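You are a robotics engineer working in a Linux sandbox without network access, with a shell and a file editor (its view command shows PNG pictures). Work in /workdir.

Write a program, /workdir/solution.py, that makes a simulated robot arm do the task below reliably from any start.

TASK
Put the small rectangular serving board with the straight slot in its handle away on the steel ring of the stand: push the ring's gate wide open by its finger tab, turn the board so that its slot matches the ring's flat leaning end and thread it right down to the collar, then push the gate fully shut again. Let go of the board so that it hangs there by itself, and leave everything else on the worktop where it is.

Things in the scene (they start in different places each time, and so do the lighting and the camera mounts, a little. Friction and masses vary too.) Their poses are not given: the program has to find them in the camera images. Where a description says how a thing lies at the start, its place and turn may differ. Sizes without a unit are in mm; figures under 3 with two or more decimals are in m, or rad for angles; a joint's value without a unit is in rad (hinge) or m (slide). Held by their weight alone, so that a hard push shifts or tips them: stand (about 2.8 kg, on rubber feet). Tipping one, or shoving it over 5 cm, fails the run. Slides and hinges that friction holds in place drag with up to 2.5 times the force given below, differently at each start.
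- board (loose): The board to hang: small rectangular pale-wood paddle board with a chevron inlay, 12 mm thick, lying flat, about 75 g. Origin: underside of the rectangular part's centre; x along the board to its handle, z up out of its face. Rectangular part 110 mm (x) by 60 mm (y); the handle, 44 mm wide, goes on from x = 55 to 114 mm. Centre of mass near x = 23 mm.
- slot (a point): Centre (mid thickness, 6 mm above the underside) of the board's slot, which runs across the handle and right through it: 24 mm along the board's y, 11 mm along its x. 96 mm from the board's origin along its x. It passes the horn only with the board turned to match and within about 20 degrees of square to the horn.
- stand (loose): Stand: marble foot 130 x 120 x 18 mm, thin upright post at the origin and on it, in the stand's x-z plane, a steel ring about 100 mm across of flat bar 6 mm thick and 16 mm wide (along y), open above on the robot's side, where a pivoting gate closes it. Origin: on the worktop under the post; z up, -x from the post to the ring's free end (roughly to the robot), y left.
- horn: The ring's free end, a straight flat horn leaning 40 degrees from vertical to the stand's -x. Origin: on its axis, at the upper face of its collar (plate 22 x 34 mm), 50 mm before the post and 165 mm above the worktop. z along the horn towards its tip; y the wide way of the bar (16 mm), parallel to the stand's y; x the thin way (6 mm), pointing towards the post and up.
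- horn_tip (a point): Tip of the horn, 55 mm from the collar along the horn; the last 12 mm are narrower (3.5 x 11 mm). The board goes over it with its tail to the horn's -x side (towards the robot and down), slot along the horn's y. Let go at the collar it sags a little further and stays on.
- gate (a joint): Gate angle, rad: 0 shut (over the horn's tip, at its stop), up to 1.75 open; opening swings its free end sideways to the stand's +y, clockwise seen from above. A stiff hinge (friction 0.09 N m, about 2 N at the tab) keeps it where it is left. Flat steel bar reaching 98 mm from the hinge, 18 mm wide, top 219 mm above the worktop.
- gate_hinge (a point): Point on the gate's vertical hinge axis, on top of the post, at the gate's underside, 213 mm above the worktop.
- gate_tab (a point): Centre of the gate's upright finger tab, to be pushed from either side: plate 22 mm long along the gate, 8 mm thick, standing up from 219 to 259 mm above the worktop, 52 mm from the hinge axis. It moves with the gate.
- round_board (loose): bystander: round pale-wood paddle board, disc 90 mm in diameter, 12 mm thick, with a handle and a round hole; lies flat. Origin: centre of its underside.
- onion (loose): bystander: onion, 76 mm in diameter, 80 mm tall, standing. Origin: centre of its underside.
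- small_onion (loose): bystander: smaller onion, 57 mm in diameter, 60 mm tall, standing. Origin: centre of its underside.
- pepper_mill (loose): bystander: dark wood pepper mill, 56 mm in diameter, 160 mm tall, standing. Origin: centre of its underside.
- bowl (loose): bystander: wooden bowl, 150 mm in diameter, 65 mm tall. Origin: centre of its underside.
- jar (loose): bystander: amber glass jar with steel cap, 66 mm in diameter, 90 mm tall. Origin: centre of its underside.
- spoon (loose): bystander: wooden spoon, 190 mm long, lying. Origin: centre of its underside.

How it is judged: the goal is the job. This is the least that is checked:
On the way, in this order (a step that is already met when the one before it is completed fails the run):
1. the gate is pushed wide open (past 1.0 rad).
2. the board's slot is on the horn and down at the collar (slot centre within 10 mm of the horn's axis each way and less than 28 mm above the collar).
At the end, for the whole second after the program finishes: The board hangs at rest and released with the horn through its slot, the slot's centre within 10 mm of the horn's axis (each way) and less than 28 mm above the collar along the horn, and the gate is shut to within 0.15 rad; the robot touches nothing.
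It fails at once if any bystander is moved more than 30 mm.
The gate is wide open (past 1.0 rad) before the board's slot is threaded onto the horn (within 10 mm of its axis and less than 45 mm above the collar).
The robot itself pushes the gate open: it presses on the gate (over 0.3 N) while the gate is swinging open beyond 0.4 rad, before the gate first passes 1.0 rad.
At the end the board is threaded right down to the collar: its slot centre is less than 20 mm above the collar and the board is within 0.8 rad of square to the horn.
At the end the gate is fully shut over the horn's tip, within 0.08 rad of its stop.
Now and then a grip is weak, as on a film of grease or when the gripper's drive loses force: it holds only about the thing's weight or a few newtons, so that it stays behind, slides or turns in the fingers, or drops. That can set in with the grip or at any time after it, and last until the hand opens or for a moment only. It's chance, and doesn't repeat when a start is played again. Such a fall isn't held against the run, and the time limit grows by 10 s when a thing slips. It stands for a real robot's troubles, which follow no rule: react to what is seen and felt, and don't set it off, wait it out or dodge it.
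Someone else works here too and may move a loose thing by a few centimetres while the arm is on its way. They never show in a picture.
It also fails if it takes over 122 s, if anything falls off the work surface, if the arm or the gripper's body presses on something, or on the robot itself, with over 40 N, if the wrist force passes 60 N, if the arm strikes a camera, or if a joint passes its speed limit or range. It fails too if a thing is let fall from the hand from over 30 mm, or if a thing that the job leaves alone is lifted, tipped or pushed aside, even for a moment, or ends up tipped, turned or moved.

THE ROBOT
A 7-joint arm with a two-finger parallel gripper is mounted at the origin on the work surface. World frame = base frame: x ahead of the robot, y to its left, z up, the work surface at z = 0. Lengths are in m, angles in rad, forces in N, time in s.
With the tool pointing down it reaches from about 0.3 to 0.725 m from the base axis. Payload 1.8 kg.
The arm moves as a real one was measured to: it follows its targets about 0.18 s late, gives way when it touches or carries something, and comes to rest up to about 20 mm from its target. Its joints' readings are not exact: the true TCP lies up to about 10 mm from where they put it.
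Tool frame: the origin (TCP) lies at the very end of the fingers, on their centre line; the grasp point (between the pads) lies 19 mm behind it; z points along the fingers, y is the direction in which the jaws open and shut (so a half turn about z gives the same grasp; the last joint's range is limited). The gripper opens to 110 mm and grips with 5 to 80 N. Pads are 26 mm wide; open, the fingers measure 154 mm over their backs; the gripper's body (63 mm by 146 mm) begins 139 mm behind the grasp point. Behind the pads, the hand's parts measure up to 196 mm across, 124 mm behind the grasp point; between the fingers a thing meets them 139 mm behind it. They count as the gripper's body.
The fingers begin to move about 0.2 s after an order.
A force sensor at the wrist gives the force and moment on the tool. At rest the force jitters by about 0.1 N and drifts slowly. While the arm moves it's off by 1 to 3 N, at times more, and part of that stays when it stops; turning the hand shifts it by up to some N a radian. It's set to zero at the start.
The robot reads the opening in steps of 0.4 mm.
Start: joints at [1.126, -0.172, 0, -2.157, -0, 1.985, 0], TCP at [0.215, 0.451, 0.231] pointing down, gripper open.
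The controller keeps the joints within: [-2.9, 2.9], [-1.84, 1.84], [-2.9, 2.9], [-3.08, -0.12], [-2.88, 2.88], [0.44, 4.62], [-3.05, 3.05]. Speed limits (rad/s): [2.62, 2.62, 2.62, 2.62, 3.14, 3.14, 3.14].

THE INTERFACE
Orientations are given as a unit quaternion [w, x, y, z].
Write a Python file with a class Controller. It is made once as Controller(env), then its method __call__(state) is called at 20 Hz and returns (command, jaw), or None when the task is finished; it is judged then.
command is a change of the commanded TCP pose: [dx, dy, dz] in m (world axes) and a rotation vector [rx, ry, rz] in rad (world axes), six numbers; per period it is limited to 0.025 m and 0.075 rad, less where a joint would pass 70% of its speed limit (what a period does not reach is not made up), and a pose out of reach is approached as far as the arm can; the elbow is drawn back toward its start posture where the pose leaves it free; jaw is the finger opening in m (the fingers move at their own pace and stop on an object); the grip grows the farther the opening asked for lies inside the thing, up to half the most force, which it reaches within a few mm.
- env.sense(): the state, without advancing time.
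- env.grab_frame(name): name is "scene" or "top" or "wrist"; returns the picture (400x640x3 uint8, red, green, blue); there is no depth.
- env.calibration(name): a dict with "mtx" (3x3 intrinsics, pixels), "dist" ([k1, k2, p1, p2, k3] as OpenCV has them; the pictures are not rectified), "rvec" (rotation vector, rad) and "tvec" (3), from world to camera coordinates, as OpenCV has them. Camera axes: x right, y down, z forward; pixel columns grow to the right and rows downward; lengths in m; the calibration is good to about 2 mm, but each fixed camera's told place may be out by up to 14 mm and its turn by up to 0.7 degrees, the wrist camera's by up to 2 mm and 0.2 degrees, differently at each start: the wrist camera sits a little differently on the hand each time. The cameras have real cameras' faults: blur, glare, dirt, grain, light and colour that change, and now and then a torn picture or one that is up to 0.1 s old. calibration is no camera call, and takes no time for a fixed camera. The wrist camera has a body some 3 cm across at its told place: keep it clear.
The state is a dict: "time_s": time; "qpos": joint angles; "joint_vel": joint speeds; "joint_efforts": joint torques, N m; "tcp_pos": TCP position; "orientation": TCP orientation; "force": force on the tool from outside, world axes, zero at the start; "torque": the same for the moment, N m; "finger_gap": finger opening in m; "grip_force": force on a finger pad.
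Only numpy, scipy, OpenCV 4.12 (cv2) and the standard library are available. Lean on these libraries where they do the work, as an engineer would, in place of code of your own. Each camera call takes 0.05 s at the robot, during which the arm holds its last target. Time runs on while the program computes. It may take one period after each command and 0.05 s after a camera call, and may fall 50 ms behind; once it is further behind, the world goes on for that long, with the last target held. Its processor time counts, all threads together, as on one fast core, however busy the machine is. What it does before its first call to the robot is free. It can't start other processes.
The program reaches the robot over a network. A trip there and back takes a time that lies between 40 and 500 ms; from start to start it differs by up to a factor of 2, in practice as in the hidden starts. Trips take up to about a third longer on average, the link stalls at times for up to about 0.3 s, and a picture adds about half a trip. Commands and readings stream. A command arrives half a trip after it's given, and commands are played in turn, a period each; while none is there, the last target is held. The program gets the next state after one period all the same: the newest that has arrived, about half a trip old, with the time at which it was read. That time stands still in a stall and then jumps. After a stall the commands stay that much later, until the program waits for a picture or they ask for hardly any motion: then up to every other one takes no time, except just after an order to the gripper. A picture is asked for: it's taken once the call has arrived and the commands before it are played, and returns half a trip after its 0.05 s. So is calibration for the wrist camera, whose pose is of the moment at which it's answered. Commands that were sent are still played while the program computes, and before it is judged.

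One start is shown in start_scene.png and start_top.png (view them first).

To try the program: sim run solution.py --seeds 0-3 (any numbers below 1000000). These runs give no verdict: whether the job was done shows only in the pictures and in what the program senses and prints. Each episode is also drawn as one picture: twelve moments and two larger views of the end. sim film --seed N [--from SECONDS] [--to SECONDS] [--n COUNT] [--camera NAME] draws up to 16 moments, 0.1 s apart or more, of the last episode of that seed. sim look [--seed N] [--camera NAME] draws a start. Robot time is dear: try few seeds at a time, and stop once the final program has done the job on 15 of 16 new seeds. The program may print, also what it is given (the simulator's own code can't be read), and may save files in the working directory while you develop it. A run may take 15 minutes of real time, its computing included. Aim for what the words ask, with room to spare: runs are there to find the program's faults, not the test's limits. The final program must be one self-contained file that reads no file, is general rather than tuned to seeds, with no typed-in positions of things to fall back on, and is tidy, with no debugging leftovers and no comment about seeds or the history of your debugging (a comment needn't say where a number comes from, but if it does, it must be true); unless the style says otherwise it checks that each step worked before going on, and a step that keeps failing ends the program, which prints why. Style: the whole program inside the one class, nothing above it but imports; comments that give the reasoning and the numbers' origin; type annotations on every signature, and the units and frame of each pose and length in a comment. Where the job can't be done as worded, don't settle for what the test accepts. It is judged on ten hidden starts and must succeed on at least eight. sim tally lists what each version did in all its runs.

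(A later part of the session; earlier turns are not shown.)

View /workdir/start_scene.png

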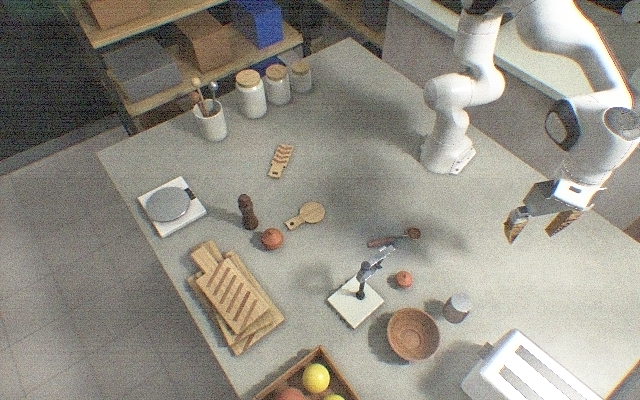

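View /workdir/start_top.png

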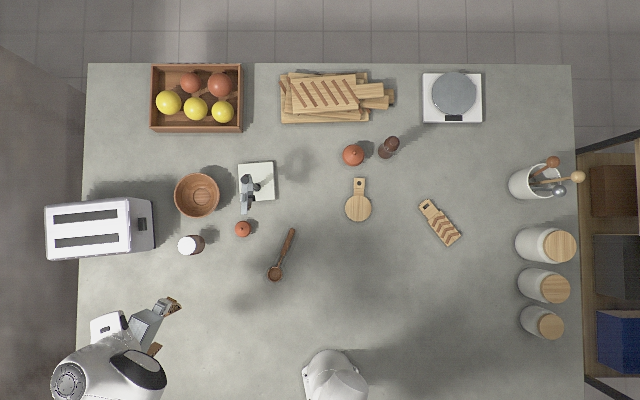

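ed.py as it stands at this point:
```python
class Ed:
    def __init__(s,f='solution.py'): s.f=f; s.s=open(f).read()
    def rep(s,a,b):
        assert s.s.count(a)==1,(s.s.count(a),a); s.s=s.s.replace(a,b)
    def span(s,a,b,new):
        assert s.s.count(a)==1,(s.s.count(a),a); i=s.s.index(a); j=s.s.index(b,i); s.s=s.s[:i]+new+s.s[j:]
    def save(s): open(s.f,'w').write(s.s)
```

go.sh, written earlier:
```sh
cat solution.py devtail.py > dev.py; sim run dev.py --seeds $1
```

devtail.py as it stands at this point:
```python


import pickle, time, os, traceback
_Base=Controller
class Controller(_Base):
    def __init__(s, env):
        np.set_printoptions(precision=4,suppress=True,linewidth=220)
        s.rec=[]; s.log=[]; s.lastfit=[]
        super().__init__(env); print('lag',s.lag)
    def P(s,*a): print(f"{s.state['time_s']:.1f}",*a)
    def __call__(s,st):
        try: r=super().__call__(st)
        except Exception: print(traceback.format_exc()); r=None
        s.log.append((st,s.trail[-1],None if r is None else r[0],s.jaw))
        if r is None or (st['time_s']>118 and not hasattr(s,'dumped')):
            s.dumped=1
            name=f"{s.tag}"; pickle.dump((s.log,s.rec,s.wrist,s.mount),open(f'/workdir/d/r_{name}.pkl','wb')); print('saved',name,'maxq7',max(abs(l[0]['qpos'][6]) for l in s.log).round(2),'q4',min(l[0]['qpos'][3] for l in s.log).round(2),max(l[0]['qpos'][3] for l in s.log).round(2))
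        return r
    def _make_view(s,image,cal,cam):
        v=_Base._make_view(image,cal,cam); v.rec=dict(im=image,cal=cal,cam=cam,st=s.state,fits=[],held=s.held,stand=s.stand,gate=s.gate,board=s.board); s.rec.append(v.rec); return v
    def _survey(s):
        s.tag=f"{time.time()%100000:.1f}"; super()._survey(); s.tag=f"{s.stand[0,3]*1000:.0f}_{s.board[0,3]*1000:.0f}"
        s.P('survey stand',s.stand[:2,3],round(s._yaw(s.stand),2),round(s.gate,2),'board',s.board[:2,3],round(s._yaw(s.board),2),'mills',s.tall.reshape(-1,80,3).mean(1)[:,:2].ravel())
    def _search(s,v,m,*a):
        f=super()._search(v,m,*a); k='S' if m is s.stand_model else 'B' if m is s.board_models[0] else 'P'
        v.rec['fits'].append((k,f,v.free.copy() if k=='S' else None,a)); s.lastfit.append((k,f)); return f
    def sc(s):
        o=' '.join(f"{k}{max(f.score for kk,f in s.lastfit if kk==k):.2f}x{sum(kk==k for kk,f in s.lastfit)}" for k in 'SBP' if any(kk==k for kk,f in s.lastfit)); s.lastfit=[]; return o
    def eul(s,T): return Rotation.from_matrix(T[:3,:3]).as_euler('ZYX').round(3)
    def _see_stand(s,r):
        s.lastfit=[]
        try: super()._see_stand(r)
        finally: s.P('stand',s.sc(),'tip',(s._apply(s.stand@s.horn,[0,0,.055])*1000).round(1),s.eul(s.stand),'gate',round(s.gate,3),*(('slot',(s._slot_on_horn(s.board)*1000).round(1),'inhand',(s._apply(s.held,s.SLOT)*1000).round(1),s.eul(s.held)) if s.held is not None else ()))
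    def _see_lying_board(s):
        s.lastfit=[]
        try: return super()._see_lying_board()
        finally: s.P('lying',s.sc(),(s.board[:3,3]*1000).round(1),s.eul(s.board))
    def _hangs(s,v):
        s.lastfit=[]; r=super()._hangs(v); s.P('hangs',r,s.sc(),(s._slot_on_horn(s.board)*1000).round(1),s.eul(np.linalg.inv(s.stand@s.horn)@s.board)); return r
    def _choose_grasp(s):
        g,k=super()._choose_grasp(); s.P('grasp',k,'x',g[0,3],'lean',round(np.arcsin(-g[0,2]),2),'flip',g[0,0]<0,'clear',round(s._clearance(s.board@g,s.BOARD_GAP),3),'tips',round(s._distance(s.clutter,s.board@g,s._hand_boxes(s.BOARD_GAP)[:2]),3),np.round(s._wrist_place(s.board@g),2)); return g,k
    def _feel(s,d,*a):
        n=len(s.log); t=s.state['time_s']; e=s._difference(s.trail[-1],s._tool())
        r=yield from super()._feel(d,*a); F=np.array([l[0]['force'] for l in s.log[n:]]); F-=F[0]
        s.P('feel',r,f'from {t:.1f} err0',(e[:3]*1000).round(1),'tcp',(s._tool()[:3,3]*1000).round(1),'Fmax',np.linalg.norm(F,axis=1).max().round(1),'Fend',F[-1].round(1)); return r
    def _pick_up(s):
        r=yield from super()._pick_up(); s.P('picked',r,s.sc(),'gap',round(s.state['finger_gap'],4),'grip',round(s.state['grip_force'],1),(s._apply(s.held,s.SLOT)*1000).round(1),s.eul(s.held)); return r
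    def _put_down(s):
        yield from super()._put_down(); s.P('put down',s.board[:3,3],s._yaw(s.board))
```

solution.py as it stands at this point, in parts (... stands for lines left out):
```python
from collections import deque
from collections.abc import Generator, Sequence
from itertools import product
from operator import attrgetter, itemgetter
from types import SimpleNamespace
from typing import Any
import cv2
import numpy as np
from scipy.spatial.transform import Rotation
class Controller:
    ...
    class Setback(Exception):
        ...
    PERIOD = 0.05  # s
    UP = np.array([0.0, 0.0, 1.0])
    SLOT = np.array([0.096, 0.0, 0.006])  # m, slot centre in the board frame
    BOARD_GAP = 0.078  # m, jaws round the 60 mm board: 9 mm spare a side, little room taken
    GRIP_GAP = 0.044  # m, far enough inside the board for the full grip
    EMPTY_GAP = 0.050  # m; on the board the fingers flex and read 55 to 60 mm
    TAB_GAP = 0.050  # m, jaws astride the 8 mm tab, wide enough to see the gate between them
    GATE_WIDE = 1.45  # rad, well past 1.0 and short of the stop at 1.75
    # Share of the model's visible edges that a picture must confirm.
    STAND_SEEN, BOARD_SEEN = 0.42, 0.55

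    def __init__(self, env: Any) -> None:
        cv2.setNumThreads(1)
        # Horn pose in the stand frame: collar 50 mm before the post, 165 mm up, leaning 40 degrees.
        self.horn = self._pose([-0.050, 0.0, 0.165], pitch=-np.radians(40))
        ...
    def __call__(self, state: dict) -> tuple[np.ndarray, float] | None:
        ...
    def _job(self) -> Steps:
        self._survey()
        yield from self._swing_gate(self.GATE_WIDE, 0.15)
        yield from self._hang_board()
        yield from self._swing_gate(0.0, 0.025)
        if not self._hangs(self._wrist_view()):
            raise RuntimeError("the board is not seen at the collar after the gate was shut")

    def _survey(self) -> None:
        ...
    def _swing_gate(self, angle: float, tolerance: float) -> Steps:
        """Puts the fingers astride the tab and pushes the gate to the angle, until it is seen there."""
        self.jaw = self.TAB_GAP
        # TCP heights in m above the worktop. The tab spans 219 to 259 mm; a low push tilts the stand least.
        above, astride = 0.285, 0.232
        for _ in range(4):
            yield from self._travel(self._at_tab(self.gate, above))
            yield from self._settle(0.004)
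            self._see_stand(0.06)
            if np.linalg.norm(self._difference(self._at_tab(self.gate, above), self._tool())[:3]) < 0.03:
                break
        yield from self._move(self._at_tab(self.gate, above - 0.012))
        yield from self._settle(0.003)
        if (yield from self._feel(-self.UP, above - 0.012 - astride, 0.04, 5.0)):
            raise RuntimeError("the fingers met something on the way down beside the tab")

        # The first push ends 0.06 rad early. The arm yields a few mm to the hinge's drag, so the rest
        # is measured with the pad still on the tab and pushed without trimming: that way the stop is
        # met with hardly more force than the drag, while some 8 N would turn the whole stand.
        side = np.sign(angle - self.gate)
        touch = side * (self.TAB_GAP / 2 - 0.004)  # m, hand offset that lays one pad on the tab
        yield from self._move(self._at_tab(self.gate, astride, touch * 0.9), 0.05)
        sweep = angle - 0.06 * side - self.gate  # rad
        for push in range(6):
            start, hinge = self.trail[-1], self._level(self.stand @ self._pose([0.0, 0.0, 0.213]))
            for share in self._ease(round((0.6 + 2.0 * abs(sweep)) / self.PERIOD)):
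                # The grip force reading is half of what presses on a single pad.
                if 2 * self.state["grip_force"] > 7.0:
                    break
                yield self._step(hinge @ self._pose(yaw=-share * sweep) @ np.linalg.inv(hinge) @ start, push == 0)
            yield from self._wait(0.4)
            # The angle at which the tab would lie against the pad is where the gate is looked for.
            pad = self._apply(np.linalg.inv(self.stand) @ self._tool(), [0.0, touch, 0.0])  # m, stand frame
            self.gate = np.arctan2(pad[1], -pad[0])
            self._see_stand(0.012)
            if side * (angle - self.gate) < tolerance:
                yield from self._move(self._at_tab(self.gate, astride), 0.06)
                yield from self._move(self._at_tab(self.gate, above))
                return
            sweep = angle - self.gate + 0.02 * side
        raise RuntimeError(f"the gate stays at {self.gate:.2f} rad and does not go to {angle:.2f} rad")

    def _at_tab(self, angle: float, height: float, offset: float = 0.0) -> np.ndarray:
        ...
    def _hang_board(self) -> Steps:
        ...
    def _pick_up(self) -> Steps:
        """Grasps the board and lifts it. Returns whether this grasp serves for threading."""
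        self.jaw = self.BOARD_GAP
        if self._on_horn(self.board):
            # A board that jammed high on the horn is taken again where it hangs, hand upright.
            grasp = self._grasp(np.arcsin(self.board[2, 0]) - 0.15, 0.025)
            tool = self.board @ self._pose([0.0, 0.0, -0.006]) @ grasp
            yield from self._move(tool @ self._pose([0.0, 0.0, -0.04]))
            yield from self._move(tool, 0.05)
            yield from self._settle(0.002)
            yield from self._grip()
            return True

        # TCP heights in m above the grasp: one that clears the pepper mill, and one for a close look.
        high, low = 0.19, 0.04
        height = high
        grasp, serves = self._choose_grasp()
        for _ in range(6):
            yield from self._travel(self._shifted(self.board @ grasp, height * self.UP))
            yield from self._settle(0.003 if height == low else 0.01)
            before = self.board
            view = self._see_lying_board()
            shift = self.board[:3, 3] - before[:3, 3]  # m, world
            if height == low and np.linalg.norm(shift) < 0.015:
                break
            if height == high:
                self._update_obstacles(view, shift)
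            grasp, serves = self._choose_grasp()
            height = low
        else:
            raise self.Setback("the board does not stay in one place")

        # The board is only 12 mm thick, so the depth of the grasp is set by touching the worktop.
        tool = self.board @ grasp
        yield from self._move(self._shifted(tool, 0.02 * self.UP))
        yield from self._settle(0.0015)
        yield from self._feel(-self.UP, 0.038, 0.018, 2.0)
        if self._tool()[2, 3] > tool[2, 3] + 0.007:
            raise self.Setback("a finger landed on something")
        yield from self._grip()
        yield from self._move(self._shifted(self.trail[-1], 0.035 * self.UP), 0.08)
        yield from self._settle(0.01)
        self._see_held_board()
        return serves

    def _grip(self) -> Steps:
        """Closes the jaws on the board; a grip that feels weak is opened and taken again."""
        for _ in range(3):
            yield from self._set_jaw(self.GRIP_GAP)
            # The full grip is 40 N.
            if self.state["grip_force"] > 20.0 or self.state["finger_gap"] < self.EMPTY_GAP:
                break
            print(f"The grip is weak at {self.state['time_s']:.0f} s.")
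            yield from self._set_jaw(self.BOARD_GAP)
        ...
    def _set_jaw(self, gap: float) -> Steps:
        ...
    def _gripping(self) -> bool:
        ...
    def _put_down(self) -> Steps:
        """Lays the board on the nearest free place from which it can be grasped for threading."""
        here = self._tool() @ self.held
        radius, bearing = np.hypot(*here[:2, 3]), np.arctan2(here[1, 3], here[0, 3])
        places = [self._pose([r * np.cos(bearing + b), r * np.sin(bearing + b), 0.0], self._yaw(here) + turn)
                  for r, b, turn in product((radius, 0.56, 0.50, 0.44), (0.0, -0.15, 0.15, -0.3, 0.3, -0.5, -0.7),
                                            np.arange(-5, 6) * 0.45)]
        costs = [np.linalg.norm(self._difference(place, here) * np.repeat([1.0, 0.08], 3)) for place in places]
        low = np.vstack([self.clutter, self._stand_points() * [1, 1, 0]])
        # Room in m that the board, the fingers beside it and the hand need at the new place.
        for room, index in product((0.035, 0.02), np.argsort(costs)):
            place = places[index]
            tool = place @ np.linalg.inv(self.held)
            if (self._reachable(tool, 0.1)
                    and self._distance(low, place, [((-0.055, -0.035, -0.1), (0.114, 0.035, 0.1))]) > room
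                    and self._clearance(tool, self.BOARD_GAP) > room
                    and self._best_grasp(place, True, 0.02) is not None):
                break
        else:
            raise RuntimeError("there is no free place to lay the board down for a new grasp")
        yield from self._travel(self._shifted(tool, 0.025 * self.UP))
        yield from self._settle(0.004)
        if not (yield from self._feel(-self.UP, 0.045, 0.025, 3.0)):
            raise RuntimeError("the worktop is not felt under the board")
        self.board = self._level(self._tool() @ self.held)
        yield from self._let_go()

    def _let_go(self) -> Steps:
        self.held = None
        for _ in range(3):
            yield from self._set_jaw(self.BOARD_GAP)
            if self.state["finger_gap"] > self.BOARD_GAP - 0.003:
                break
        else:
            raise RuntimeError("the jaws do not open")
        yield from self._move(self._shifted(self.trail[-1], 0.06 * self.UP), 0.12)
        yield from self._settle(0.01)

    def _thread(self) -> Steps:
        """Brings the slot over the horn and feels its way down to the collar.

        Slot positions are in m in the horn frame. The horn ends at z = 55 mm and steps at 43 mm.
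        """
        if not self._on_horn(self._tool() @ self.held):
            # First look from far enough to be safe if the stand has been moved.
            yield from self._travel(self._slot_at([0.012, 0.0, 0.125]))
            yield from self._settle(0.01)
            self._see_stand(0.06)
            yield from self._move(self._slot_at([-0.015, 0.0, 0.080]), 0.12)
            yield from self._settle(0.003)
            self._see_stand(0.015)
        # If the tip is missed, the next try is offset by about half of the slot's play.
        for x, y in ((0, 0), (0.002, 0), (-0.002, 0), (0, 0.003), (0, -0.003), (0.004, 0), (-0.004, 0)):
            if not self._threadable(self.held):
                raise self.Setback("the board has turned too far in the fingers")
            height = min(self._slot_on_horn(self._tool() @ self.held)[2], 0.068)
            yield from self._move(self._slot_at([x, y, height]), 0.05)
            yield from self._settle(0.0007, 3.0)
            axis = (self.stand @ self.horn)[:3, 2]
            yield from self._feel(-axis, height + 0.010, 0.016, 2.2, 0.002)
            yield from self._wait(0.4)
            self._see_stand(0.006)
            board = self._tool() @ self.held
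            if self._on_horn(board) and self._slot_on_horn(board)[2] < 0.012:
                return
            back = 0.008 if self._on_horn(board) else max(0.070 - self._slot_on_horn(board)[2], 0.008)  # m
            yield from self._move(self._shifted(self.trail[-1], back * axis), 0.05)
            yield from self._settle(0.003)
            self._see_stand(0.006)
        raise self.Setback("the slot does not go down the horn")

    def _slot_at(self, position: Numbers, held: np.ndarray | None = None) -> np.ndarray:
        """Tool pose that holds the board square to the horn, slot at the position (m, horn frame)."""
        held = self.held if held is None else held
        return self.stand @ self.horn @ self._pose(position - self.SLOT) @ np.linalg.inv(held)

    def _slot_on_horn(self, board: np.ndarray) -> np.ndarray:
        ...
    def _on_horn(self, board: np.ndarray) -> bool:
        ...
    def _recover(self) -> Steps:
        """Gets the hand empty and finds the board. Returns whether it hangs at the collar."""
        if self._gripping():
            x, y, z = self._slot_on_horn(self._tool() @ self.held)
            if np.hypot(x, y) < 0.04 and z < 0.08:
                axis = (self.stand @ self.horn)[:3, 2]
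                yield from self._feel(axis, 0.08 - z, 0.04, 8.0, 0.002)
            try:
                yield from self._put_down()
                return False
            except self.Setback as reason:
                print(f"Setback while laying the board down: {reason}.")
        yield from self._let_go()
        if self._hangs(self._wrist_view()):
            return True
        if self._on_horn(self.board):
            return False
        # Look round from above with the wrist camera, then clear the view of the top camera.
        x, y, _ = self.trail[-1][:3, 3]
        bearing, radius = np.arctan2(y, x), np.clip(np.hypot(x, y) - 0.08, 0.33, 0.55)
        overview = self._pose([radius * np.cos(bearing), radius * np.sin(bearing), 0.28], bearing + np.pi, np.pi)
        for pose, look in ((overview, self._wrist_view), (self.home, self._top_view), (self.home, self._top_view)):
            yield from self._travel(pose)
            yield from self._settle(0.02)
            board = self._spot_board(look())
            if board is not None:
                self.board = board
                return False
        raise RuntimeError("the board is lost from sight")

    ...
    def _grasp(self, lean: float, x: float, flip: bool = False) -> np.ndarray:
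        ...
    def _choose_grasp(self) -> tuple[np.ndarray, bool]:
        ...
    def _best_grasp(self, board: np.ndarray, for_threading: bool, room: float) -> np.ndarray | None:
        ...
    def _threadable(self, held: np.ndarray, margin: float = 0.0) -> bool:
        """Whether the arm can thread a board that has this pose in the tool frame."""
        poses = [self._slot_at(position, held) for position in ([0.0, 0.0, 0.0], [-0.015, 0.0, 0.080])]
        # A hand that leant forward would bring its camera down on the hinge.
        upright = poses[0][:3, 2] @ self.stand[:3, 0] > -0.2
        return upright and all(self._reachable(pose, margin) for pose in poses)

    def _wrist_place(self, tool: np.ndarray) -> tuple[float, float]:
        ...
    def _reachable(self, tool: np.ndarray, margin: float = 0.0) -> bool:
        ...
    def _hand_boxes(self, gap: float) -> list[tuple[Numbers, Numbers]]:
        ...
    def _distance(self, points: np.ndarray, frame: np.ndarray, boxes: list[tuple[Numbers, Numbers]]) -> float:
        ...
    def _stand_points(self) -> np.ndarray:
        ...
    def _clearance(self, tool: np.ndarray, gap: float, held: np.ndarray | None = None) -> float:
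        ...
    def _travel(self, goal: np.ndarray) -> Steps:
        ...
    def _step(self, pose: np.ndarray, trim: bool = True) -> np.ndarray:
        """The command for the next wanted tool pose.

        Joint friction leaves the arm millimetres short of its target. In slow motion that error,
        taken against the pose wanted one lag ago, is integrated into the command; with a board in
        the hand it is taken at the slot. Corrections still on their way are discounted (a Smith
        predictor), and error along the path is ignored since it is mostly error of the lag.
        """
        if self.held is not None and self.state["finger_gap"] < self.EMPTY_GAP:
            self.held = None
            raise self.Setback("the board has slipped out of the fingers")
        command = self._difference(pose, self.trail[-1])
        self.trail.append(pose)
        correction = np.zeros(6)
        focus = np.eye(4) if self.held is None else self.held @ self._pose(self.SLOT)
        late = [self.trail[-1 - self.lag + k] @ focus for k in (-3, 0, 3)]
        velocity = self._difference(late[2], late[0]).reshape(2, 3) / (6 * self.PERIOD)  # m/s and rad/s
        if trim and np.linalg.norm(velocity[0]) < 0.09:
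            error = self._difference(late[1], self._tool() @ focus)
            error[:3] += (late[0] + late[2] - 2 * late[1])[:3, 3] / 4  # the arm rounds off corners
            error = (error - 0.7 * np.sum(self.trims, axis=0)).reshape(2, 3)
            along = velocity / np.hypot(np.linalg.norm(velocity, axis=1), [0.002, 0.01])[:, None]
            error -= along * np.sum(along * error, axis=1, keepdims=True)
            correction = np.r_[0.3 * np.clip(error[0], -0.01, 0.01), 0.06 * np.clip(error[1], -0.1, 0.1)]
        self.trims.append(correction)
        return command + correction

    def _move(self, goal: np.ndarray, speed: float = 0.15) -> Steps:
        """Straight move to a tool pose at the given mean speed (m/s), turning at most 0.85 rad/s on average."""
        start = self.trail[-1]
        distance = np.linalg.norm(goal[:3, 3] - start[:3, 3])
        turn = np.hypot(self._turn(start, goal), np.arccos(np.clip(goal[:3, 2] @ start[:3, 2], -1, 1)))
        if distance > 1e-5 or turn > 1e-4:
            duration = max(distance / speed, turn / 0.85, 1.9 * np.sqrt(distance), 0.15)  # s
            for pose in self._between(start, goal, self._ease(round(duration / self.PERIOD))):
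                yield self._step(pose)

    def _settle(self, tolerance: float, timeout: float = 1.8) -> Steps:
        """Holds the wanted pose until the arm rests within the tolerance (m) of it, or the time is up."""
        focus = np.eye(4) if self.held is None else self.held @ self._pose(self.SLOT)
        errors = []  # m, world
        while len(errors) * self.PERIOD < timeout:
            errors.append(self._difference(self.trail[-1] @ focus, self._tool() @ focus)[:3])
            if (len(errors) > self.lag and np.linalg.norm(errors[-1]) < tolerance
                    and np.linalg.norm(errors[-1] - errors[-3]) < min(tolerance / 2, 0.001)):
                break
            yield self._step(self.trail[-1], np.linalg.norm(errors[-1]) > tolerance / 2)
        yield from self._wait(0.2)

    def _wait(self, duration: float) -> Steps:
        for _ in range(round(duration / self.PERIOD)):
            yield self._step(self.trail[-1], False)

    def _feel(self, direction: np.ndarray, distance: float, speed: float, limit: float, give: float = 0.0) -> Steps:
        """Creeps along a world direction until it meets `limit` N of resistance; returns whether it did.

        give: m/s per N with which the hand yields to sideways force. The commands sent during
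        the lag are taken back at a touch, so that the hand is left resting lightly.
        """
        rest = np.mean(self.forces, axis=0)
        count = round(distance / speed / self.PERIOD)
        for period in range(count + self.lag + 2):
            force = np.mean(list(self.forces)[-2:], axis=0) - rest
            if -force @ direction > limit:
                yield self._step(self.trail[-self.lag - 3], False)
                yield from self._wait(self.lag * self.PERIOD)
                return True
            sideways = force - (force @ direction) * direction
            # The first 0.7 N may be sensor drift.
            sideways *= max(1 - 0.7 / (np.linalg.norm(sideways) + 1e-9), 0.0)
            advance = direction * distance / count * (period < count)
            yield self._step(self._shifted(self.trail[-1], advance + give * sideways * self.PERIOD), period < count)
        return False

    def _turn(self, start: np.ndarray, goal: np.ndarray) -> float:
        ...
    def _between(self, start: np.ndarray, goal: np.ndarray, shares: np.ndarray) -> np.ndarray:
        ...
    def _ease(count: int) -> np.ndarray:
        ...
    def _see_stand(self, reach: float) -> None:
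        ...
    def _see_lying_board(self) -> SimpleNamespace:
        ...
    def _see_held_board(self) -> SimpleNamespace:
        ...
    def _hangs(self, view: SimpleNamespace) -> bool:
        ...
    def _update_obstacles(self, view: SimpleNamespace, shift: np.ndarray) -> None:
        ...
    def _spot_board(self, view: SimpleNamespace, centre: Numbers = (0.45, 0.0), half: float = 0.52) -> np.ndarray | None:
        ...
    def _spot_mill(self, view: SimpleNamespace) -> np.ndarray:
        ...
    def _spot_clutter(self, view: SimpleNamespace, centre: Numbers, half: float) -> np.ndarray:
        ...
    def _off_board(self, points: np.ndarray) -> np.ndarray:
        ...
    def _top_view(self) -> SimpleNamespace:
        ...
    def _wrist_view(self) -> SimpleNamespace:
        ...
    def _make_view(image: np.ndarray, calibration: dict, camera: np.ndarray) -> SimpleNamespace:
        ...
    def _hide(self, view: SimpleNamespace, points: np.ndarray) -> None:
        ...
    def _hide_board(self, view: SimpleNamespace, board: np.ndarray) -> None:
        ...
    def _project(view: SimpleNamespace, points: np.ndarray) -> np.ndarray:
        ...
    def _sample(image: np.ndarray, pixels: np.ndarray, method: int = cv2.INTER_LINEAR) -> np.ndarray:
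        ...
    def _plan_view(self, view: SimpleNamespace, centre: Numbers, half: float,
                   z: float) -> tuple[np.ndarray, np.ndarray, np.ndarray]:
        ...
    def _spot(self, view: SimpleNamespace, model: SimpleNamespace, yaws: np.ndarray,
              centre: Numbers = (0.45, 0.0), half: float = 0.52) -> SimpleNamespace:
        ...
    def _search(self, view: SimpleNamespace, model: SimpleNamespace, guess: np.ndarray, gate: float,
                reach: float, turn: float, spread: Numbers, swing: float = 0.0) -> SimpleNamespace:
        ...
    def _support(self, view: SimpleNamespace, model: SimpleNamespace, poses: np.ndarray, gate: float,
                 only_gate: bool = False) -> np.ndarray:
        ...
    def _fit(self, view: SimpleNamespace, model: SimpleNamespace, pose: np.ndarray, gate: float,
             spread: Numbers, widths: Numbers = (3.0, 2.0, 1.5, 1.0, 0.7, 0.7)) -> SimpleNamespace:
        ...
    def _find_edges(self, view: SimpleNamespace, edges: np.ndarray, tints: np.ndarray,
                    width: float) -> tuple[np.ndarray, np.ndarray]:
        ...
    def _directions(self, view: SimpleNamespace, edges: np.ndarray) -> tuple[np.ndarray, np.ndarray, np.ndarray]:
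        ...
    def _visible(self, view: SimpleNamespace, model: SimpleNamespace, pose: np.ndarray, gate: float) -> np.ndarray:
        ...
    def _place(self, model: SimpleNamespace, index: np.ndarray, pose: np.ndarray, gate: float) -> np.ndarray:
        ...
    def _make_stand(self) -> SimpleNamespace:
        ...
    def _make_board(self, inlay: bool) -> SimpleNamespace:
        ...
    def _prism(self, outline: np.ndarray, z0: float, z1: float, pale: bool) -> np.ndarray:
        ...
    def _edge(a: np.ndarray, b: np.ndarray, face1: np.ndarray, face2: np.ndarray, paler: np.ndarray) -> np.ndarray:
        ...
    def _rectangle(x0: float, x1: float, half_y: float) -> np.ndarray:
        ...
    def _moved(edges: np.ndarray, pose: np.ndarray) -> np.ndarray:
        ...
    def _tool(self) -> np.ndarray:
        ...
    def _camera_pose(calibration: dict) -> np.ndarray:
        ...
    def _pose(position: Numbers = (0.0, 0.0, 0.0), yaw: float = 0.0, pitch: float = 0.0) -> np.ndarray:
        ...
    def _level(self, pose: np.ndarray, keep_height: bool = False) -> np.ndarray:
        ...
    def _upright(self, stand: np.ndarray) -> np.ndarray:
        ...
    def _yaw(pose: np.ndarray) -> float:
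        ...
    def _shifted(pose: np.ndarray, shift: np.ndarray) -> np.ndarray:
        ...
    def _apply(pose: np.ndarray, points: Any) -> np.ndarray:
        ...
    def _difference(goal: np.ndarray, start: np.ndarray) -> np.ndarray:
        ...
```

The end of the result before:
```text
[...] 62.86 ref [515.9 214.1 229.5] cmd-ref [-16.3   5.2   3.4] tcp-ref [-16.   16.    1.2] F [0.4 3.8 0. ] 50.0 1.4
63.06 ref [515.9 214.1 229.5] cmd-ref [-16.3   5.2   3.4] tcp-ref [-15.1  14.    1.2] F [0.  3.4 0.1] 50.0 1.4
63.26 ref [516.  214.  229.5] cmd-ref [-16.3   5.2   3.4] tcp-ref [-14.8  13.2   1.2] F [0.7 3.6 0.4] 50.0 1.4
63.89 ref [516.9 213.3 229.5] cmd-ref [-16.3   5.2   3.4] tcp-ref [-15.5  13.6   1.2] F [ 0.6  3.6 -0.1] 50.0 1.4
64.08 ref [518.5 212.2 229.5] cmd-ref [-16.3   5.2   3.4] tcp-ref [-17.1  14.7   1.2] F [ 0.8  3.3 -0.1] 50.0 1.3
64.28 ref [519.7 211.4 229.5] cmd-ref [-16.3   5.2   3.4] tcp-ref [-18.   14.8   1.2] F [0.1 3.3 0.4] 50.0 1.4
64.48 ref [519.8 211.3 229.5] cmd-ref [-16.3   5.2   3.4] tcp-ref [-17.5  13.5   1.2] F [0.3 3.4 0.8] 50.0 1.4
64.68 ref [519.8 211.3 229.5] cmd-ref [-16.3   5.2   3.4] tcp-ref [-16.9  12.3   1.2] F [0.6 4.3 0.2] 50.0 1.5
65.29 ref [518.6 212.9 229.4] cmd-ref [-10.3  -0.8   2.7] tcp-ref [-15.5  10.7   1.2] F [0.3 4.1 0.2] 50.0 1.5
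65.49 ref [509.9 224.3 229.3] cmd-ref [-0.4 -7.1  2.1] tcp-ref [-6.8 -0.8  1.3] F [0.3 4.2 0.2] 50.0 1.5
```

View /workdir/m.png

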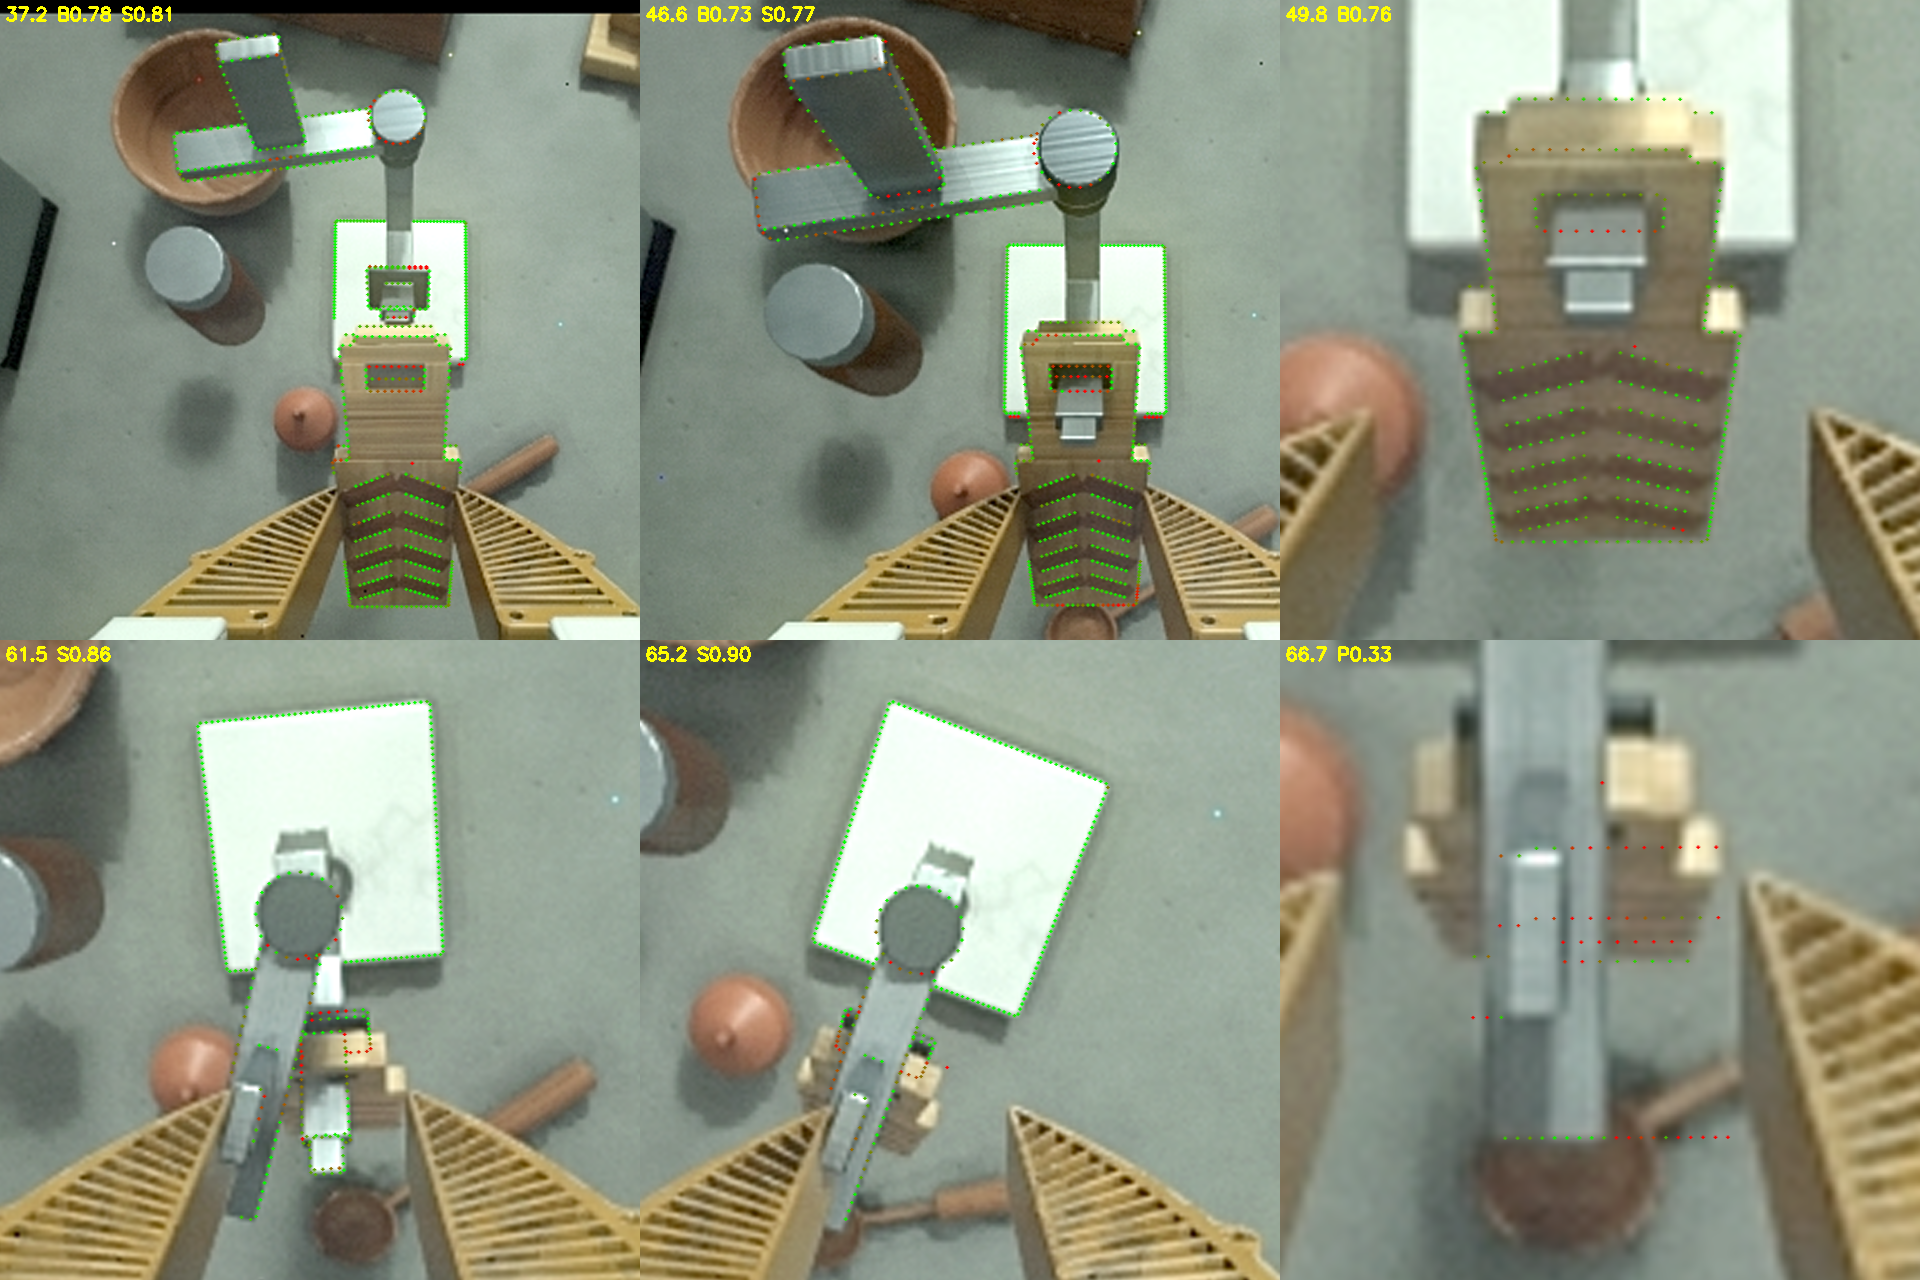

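```bash
cd /workdir; python3 - <<'E'
from ed import Ed
e=Ed()
e.rep("GATE_WIDE = 1.45  # rad, well past 1.0 and short of the stop at 1.75","GATE_WIDE = 1.5  # rad, well past 1.0 and short of the stop at 1.75")
e.span("        yield from self._swing_gate(self.GATE_WIDE","    def _survey",'''        yield from self._swing_gate(self.GATE_WIDE, 0.25)
        yield from self._hang_board()
        yield from self._swing_gate(0.0, 0.025)
        # From over the tab the hanging board is edge-on, so the last look is from in front (m, stand frame).
        yield from self._move(self.stand @ self._pose([-0.16, 0.0, 0.285], np.pi, np.pi + 0.15))
        yield from self._settle(0.02)
        self._see_stand(0.015)
        if not any(self._hangs(self._wrist_view()) for _ in range(2)):
            raise RuntimeError("the board is not seen at the collar after the gate was shut")

''')
e.span("            yield from self._settle(0.004)\n            self._see_stand(0.06)","        side = np.sign(angle",'''            yield from self._settle(0.01)
            self._see_stand(0.06)
            if np.linalg.norm(self._difference(self._at_tab(self.gate, above), self._tool())[:3]) < 0.03:
                break
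        yield from self._move(self._at_tab(self.gate, above - 0.012))
        yield from self._settle(0.005)
        if (yield from self._feel(-self.UP, above - 0.012 - astride, 0.04, 5.0)):
            raise RuntimeError("the fingers met something on the way down beside the tab")

        # The arm yields about 4 mm per N to the hinge's drag, so the first push falls short. The rest
        # is measured with the pad still on the tab and pushed without trimming, 0.06 rad further
        # than needed: that adds about 1 N at the stop, while some 8 N would turn the whole stand.
''')
e.rep("sweep = angle - 0.06 * side - self.gate  # rad","sweep = angle - self.gate  # rad")
e.span("            start, hinge = self.trail[-1]","            yield from self._wait(0.4)\n            # The angle",'''            hinge = self._level(self.stand @ self._pose([0.0, 0.0, 0.213]))
            start = self._tool() if push else self.trail[-1]
            lead = self.trail[-1][:3, 3] - start[:3, 3]  # m, world: how far the arm has yielded
            start = self._shifted(self.trail[-1], -lead)
            for share in self._ease(round((0.6 + 2.0 * abs(sweep)) / self.PERIOD)):
                # The grip force reading is half of what presses on a single pad.
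                if 2 * self.state["grip_force"] > 6.5:
                    break
                pose = hinge @ self._pose(yaw=-share * sweep) @ np.linalg.inv(hinge) @ start
                yield self._step(self._shifted(pose, lead), push == 0)
''')
e.rep("            start = self._tool() if push else self.trail[-1]\n            lead = self.trail[-1][:3, 3] - start[:3, 3]  # m","            lead = (self.trail[-1] - self._tool())[:3, 3] * (push > 0)  # m")
e.rep("sweep = angle - self.gate + 0.02 * side","sweep = angle - self.gate + 0.06 * side")
e.rep("high, low = 0.19, 0.04","high, low = 0.19, 0.035")
e.rep("self._settle(0.003 if height == low else 0.01)","self._settle(0.005 if height == low else 0.015)")
e.rep('''        yield from self._move(self._shifted(tool, 0.02 * self.UP))
        yield from self._settle(0.0015)
        yield from self._feel(-self.UP, 0.038, 0.018, 2.0)''','''        yield from self._move(self._shifted(tool, 0.03 * self.UP))
        yield from self._feel(-self.UP, 0.05, 0.02, 2.0, stray=0.003)''')
e.span("        if not self._on_horn(self._tool() @ self.held):\n            # First look","    def _slot_at",'''        if not self._on_horn(self._tool() @ self.held):
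            # The first look is from far enough to be safe if the stand has been moved.
            yield from self._travel(self._slot_at(self.FAR_LOOK))
            yield from self._settle(0.015)
            self._see_stand(0.06)
            yield from self._move(self._slot_at(self.RUN_IN), 0.05)
            yield from self._settle(0.003)
            self._see_stand(0.015)
        # If the tip is missed, the next try is offset by about half of the slot's play.
        for x, y in ((0, 0), (0, 0), (0.002, 0), (-0.002, 0), (0, 0.003), (0, -0.003)):
            if not self._threadable(self.held):
                raise self.Setback("the board has turned too far in the fingers")
            height = self._slot_on_horn(self._tool() @ self.held)[2]
            yield from self._move(self._slot_at([x, y, height]), 0.05)
            axis = (self.stand @ self.horn)[:3, 2]
            yield from self._feel(-axis, height + 0.012, 0.02, 2.0, give=0.002, stray=0.0012)
            yield from self._wait(0.2)
            self._see_stand(0.006)
            height = self._slot_on_horn(self.board)[2]
            if self._on_horn(self.board) and height < 0.012:
                return
            back = 0.01 if self._on_horn(self.board) else max(self.RUN_IN[2] - height, 0.01)  # m
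            yield from self._move(self._shifted(self.trail[-1], back * axis), 0.05)
            yield from self._settle(0.004)
            self._see_stand(0.006)
        raise self.Setback("the slot does not go down the horn")

''')
e.rep("    # Share of the model's",'''    # Slot positions before threading: m, horn frame. The descent starts 30 mm before the board meets
    # the tip, as the arm strays for some 25 mm while the friction in its joints changes sides.
    FAR_LOOK, RUN_IN = np.array([0.020, 0.0, 0.125]), np.array([0.0, 0.0, 0.091])
    # Share of the model's''')
e.rep("for position in ([0.0, 0.0, 0.0], [-0.015, 0.0, 0.080])]","for position in (np.zeros(3), self.RUN_IN, self.FAR_LOOK)]")
e.span("    def _feel(","            sideways = force -",'''    def _feel(self, direction: np.ndarray, distance: float, speed: float, limit: float,
              give: float = 0.0, stray: float = 1.0) -> Steps:
        """Creeps along a world direction until it meets `limit` N of resistance; returns whether it did.

        give: m/s per N with which the hand yields to sideways force. stray: error (m) off the
        line beyond which it slows down for the trim to catch up. What was sent during the lag
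        is taken back at a touch, so that the hand is left resting lightly.
        """
        rest = np.mean(self.forces, axis=0)
        idle = 0  # periods since the end of the way
        while idle < self.lag + 2:
            force = np.mean(list(self.forces)[-2:], axis=0) - rest
            if -force @ direction > limit:
                yield self._step(self.trail[-self.lag - 5], False)
                yield from self._wait(self.lag * self.PERIOD)
                return True
''')
e.span("            advance = direction * distance","        return False\n\n    def _turn",'''            astray = np.linalg.norm(np.cross(self._difference(self.trail[-1] @ self._focus(), self._tool() @ self._focus())[:3], direction))
            advance = min(speed * self.PERIOD * np.clip(2 - astray / stray, 0.4, 1.0), distance)  # m
            distance -= advance
            idle += advance == 0
            yield self._step(self._shifted(self.trail[-1], advance * direction + give * sideways * self.PERIOD), not idle)
''')
e.rep('''        focus = np.eye(4) if self.held is None else self.held @ self._pose(self.SLOT)
        late''','''        focus = self._focus()
        late''')
e.rep('''        focus = np.eye(4) if self.held is None else self.held @ self._pose(self.SLOT)
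        errors = []''','''        focus = self._focus()
        errors = []''')
e.rep("    def _move(self",'''    def _focus(self) -> np.ndarray:
        """Pose in the tool frame of the point whose place matters: the slot of a held board, or else the TCP."""
        return np.eye(4) if self.held is None else self.held @ self._pose(self.SLOT)

    def _move(self''')
e.save()
d=Ed('devtail.py')
d.rep("def _feel(s,d,*a):","def _feel(s,d,*a,**k):"); d.rep("super()._feel(d,*a);","super()._feel(d,*a,**k);")
d.rep("        s.P('feel',r,","""        if k.get('stray',1)<.002:
            sl=np.array([s._slot_on_horn(np.block([[Rotation.from_quat(l[0]['orientation'],scalar_first=True).as_matrix(),l[0]['tcp_pos'][:,None]],[0,0,0,1]])@s.held) for l in s.log[n:]])*1000
            s.P('  path',*[sl[np.argmin(abs(sl[:,2]-z))].round(1) for z in (80,70,61,49,30)],'Fside',np.linalg.norm(F[sl[:,2]>14],axis=1).max(initial=0).round(1))
        s.P('feel',r,""")
d.save()
E
sh go.sh 2-4
```

```text
seed 2: ran (64.98 s, 1.66 s of it while the program computed)
  peaks (forces smoothed over 0.04 s; joint_speed as a share of its limit): {'wrist_N': 6.05, 'joint_speed': 0.37}; upsets: ['board was moved 19 mm at 16.1 s']
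  printed:
    lag 8
    0.7 survey stand [0.5177 0.0084] -0.24 0.09 board [ 0.5051 -0.273 ] -2.25 mills [ 0.7886 -0.161 ]
    5.6 stand S0.83x1 tip [426.6  16.8 206. ] [-0.247 -0.009 -0.011] gate 0.118
    9.0 feel False from 7.5 err0 [ 2.1 -0.1 -0.5] tcp [451.6  18.3 232.9] Fmax 1.1 Fend [ 0.4 -0.2 -0.7]
    13.4 stand S0.77x1 tip [426.7  18.6 203.6] [-0.242 -0.01  -0.007] gate 1.316
    14.5 grasp True x 0.018 lean 0.44 flip False clear 0.258 tips 0.119 [ 0.48 -1.47]
    17.5 lying B0.77x1 [ 505.6 -292.5   -3. ] [-2.252  0.     0.   ]
    17.5 grasp True x 0.018 lean 0.44 flip False clear 0.262 tips 0.102 [ 0.49 -1.44]
    20.1 lying B0.71x1 [ 507.1 -289.4   -2.6] [-2.248  0.     0.   ]
    23.4 feel True from 20.4 err0 [-4.6  3.4 -7.1] tcp [ 496.3 -304.2    3.5] Fmax 6.8 Fend [-0.7  0.7  2.4]
    26.7 picked True B0.67x1 gap 0.0569 grip 40.0 [ 69.7   1.3 -32. ] [ 0.006  0.461 -3.129]
    32.1 stand S0.83x1 B0.69x1 tip [427.6  20.9 207.3] [-0.237 -0.002 -0.008] gate 1.311 slot [ 12.6  -4.7 120.1] inhand [ 69.8   1.8 -30.8] [ 0.005  0.447 -3.14 ]
    34.0 stand S0.80x1 B0.68x1 tip [427.2  21.9 207.5] [-0.236 -0.002 -0.007] gate 1.31 slot [ 1.8 -0.5 92.9] inhand [ 69.7   1.8 -30.7] [0.004 0.446 3.141]
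    40.7   path [ 0.3 -1.1 79.8] [-0.2  0.2 69.5] [-0.5  0.2 61.2] [-0.8 -0.1 49.2] [-2.5  0.8 30.2] Fside 1.1
    40.7 feel True from 34.3 err0 [-0.8  0.8 -1.5] tcp [404.4  28.1 117.1] Fmax 4.3 Fend [-2.5  0.7  2.2]
    41.3 stand S0.73x1 B0.42x1 P0.68x1 tip [426.5  23.8 207.1] [-0.239 -0.002 -0.005] gate 1.306 slot [-1.  -1.5  3.3] inhand [ 65.8   1.3 -34.5] [0.001 0.554 3.14 ]
    44.0 hangs True B0.61x9 [-1.7 -3.2  9. ] [ 0.008 -0.434 -0.023]
    47.8 stand S0.82x1 tip [427.2  16.8 204.6] [-0.247 -0.004  0.001] gate 1.295
    50.5 feel False from 48.9 err0 [ 0.1 -2.7 -2.8] tcp [506.1  56.6 228.6] Fmax 1.2 Fend [-0.1 -0.4  0.3]
    54.8 stand S0.82x1 tip [424.8  17.3 203.5] [-0.244 -0.012 -0.007] gate 0.405
    57.1 stand S0.83x1 tip [425.4  16.3 203.1] [-0.242 -0.01  -0.012] gate 0.133
    58.9 stand S0.77x1 tip [425.2  16.8 202.8] [-0.241 -0.011 -0.014] gate 0.048
    60.4 stand S0.80x1 tip [425.4  17.1 204.2] [-0.242 -0.009 -0.015] gate 0.045
    62.0 stand S0.80x1 tip [425.5  16.9 203.7] [-0.242 -0.008 -0.014] gate 0.045
    63.5 stand S0.78x1 tip [425.2  16.9 203.3] [-0.242 -0.01  -0.015] gate 0.044
    Stopped: the gate stays at 0.04 rad and does not go to 0.00 rad.
    saved 518_505 maxq7 1.84 q4 -2.92 -1.78
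seed 3: ran (72.23 s, 1.75 s of it while the program computed)
  peaks (forces smoothed over 0.04 s; joint_speed as a share of its limit): {'wrist_N': 10.01, 'joint_speed': 0.48}; upsets: ['board was moved 25 mm at 19.7 s']
  printed:
    lag 10
    1.1 survey stand [0.4927 0.1838] 0.05 0.16 board [ 0.5625 -0.2948] 2.11 mills [ 0.776  -0.2493]
    6.1 stand S0.84x1 tip [414.5 181.  205.2] [ 0.051 -0.013 -0.01 ] gate 0.143
    9.2 feel False from 7.5 err0 [-2.9 -1.4 -0.1] tcp [436.4 190.7 230.4] Fmax 1.1 Fend [-0.1 -0.3  0.2]
    13.8 stand S0.81x1 tip [414.1 181.2 205.1] [ 0.054 -0.014 -0.006] gate 1.388
    14.7 grasp True x 0.018 lean 0.44 flip False clear 0.136 tips 0.124 [0.42 2.42]
    21.1 lying B0.82x1 [ 550.9 -270.9    1.4] [2.123 0.    0.   ]
    21.1 grasp True x 0.018 lean 0.44 flip False clear 0.154 tips 0.098 [0.4  2.39]
    24.7 lying B0.76x1 [ 549.3 -264.1    0.5] [2.127 0.    0.   ]
    28.3 feel True from 25.0 err0 [-1.3  8.4 -4.4] tcp [ 541.9 -249.9    4.4] Fmax 10.4 Fend [-3.6  0.9  5.5]
    32.2 picked True B0.69x1 gap 0.0573 grip 40.0 [ 72.2   0.3 -36.2] [ 0.     0.451 -3.13 ]
    36.6 stand S0.77x1 B0.74x1 tip [413.6 186.  208.4] [ 0.061  0.003 -0.005] gate 1.399 slot [ 14.   -6.  126.5] inhand [ 72.   -0.  -36.5] [-0.01   0.451  3.132]
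    38.8 stand S0.76x1 B0.74x1 tip [412.7 186.9 209.7] [ 0.059 -0.002 -0.004] gate 1.398 slot [ 1.3 -0.7 92. ] inhand [ 72.1   0.2 -37. ] [-0.011  0.453  3.126]
    44.9   path [-0.3 -0.9 79.9] [-0.4 -0.1 69.9] [-0.6 -0.3 61.6] [-1.2 -0.7 48.7] [ 0.8  0.6 29.9] Fside 0.9
    44.9 feel True from 39.0 err0 [-0.4  0.8 -1.3] tcp [386.5 188.  115.6] Fmax 4.3 Fend [-2.8 -1.3  2.1]
    45.6 stand S0.69x1 B0.50x1 P0.69x1 tip [412.  187.9 208.9] [ 0.06  -0.001 -0.003] gate 1.396 slot [0.2 2.7 5.2] inhand [ 69.3   0.4 -37.9] [-0.018  0.482  3.127]
    48.6 hangs False B0.65x9 [ 7.4 -0.7 25.2] [ 0.011 -0.43  -0.032]
    Setback at 49 s: the board is not seen hanging at the collar.
    51.6 hangs True B0.68x9 [0.3 0.6 8.2] [ 0.009 -0.437  0.002]
    55.5 stand S0.82x1 tip [414.5 181.  206.1] [ 0.048 -0.011 -0.004] gate 1.404
    59.3 feel False from 57.7 err0 [-2.6 -1.   2.7] tcp [484.7 243.9 229.3] Fmax 1.1 Fend [-0.5 -0.  -0.5]
    64.0 stand S0.83x1 tip [413.6 181.8 205.6] [ 0.057 -0.009 -0.008] gate 0.341
    66.5 stand S0.88x1 tip [413.2 181.3 204.9] [ 0.054 -0.01  -0.007] gate 0.016
    70.0 stand S0.83x1 tip [414.2 183.4 207.8] [ 0.051 -0.011 -0.003] gate -0.004
    70.6 hangs True B0.74x9 [-7.2  4.3  2.5] [ 0.015 -0.383 -0.008]
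    Done: the board hangs at the collar and the gate is shut.
    saved 493_562 maxq7 2.18 q4 -2.85 -1.68
seed 4: ran (64.05 s, 2.11 s of it while the program computed)
  peaks (forces smoothed over 0.04 s; joint_speed as a share of its limit): {'wrist_N': 7.43, 'joint_speed': 0.52}
  printed:
    lag 8
    0.7 survey stand [0.6195 0.2005] -0.26 0.14 board [ 0.5147 -0.2055] 2.2 mills [ 0.7877 -0.202   0.7422 -0.118 ]
    4.8 stand S0.86x1 tip [553.6 211.7 204.7] [-0.25  -0.014 -0.006] gate 0.142
    8.3 feel False from 6.8 err0 [-2.1 -1.1  0.4] tcp [580.5 214.9 228.8] Fmax 0.8 Fend [-0.1  0.4 -0.2]
    12.8 stand S0.83x1 tip [551.6 210.5 203.7] [-0.248 -0.015 -0.006] gate 1.379
    13.7 grasp True x 0.018 lean 0.35 flip False clear 0.151 tips 0.117 [0.36 2.42]
    20.3 lying B0.75x1 [ 529.8 -219.2   -0.6] [2.222 0.    0.   ]
    20.3 grasp True x 0.018 lean 0.35 flip False clear 0.153 tips 0.117 [0.38 2.46]
    22.5 lying B0.69x1 [ 528.8 -214.7   -1.7] [2.228 0.    0.   ]
    25.6 feel True from 22.7 err0 [-4.9  4.4 -9.9] tcp [ 518.7 -200.5    4.8] Fmax 7.6 Fend [-0.5  0.4  1. ]
    28.9 picked True B0.61x1 gap 0.0573 grip 40.0 [ 77.7   0.3 -26.9] [-0.005  0.359  3.139]
    33.7 stand S0.81x1 B0.67x1 tip [552.9 217.9 205.7] [-0.24  -0.001 -0.003] gate 1.39 slot [ 20.6  -5.4 124.6] inhand [ 77.7   0.2 -27. ] [-0.004  0.356 -3.128]
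    36.2 stand S0.82x1 B0.69x1 tip [552.8 218.5 207.5] [-0.241 -0.003 -0.002] gate 1.382 slot [-0.9 -0.3 88.9] inhand [ 77.9   0.2 -27.1] [-0.003  0.354 -3.123]
    41.7   path [ 0.1 -0.8 80.9] [-0.3  0.2 70.5] [ 0.4  0.  61. ] [ 0.1 -0.  49.2] [-0.   0.  30.2] Fside 1.2
    41.7 feel True from 36.4 err0 [ 1.3 -0.  -0. ] tcp [524.8 226.9 114.4] Fmax 3.9 Fend [-2.9 -0.   2.6]
    42.4 stand S0.74x1 B0.43x1 P0.73x1 tip [551.9 218.2 207. ] [-0.24  -0.001 -0.002] gate 1.378 slot [0.1 3.8 5.2] inhand [ 75.5   0.2 -29.8] [-0.002  0.426 -3.108]
    45.6 hangs True B0.70x9 [ 2.6  3.2 16.3] [ 0.012 -0.412  0.005]
    49.8 stand S0.81x1 tip [552.8 209.6 205. ] [-0.251 -0.012 -0.003] gate 1.385
    52.5 feel False from 50.9 err0 [ 0.  -0.8  1.1] tcp [636.4 248.6 229.3] Fmax 1.4 Fend [-0.3  0.1  0.3]
    56.9 stand S0.81x1 tip [551.5 211.5 203.4] [-0.247 -0.014 -0.005] gate 0.142
    58.6 stand S0.85x1 tip [551.8 211.9 203.5] [-0.245 -0.013 -0.01 ] gate -0.009
    61.7 stand S0.72x1 tip [554.8 213.4 205.3] [-0.249 -0.008 -0.003] gate 0.001
    62.1 hangs False B0.65x9 [ 5.4  3.9 22. ] [ 0.009 -0.411  0.008]
    62.5 hangs False B0.66x9 [ 5.4  3.9 22.1] [ 0.009 -0.411  0.008]
    Stopped: the board is not seen at the collar after the gate was shut.
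    saved 620_515 maxq7 2.27 q4 -2.51 -1.2
seed 2 drawn, picture: /workdir/pics/film_8_2.png
seed 3 drawn, picture: /workdir/pics/film_8_3.png
seed 4 drawn, picture: /workdir/pics/film_8_4.png
3 run
```

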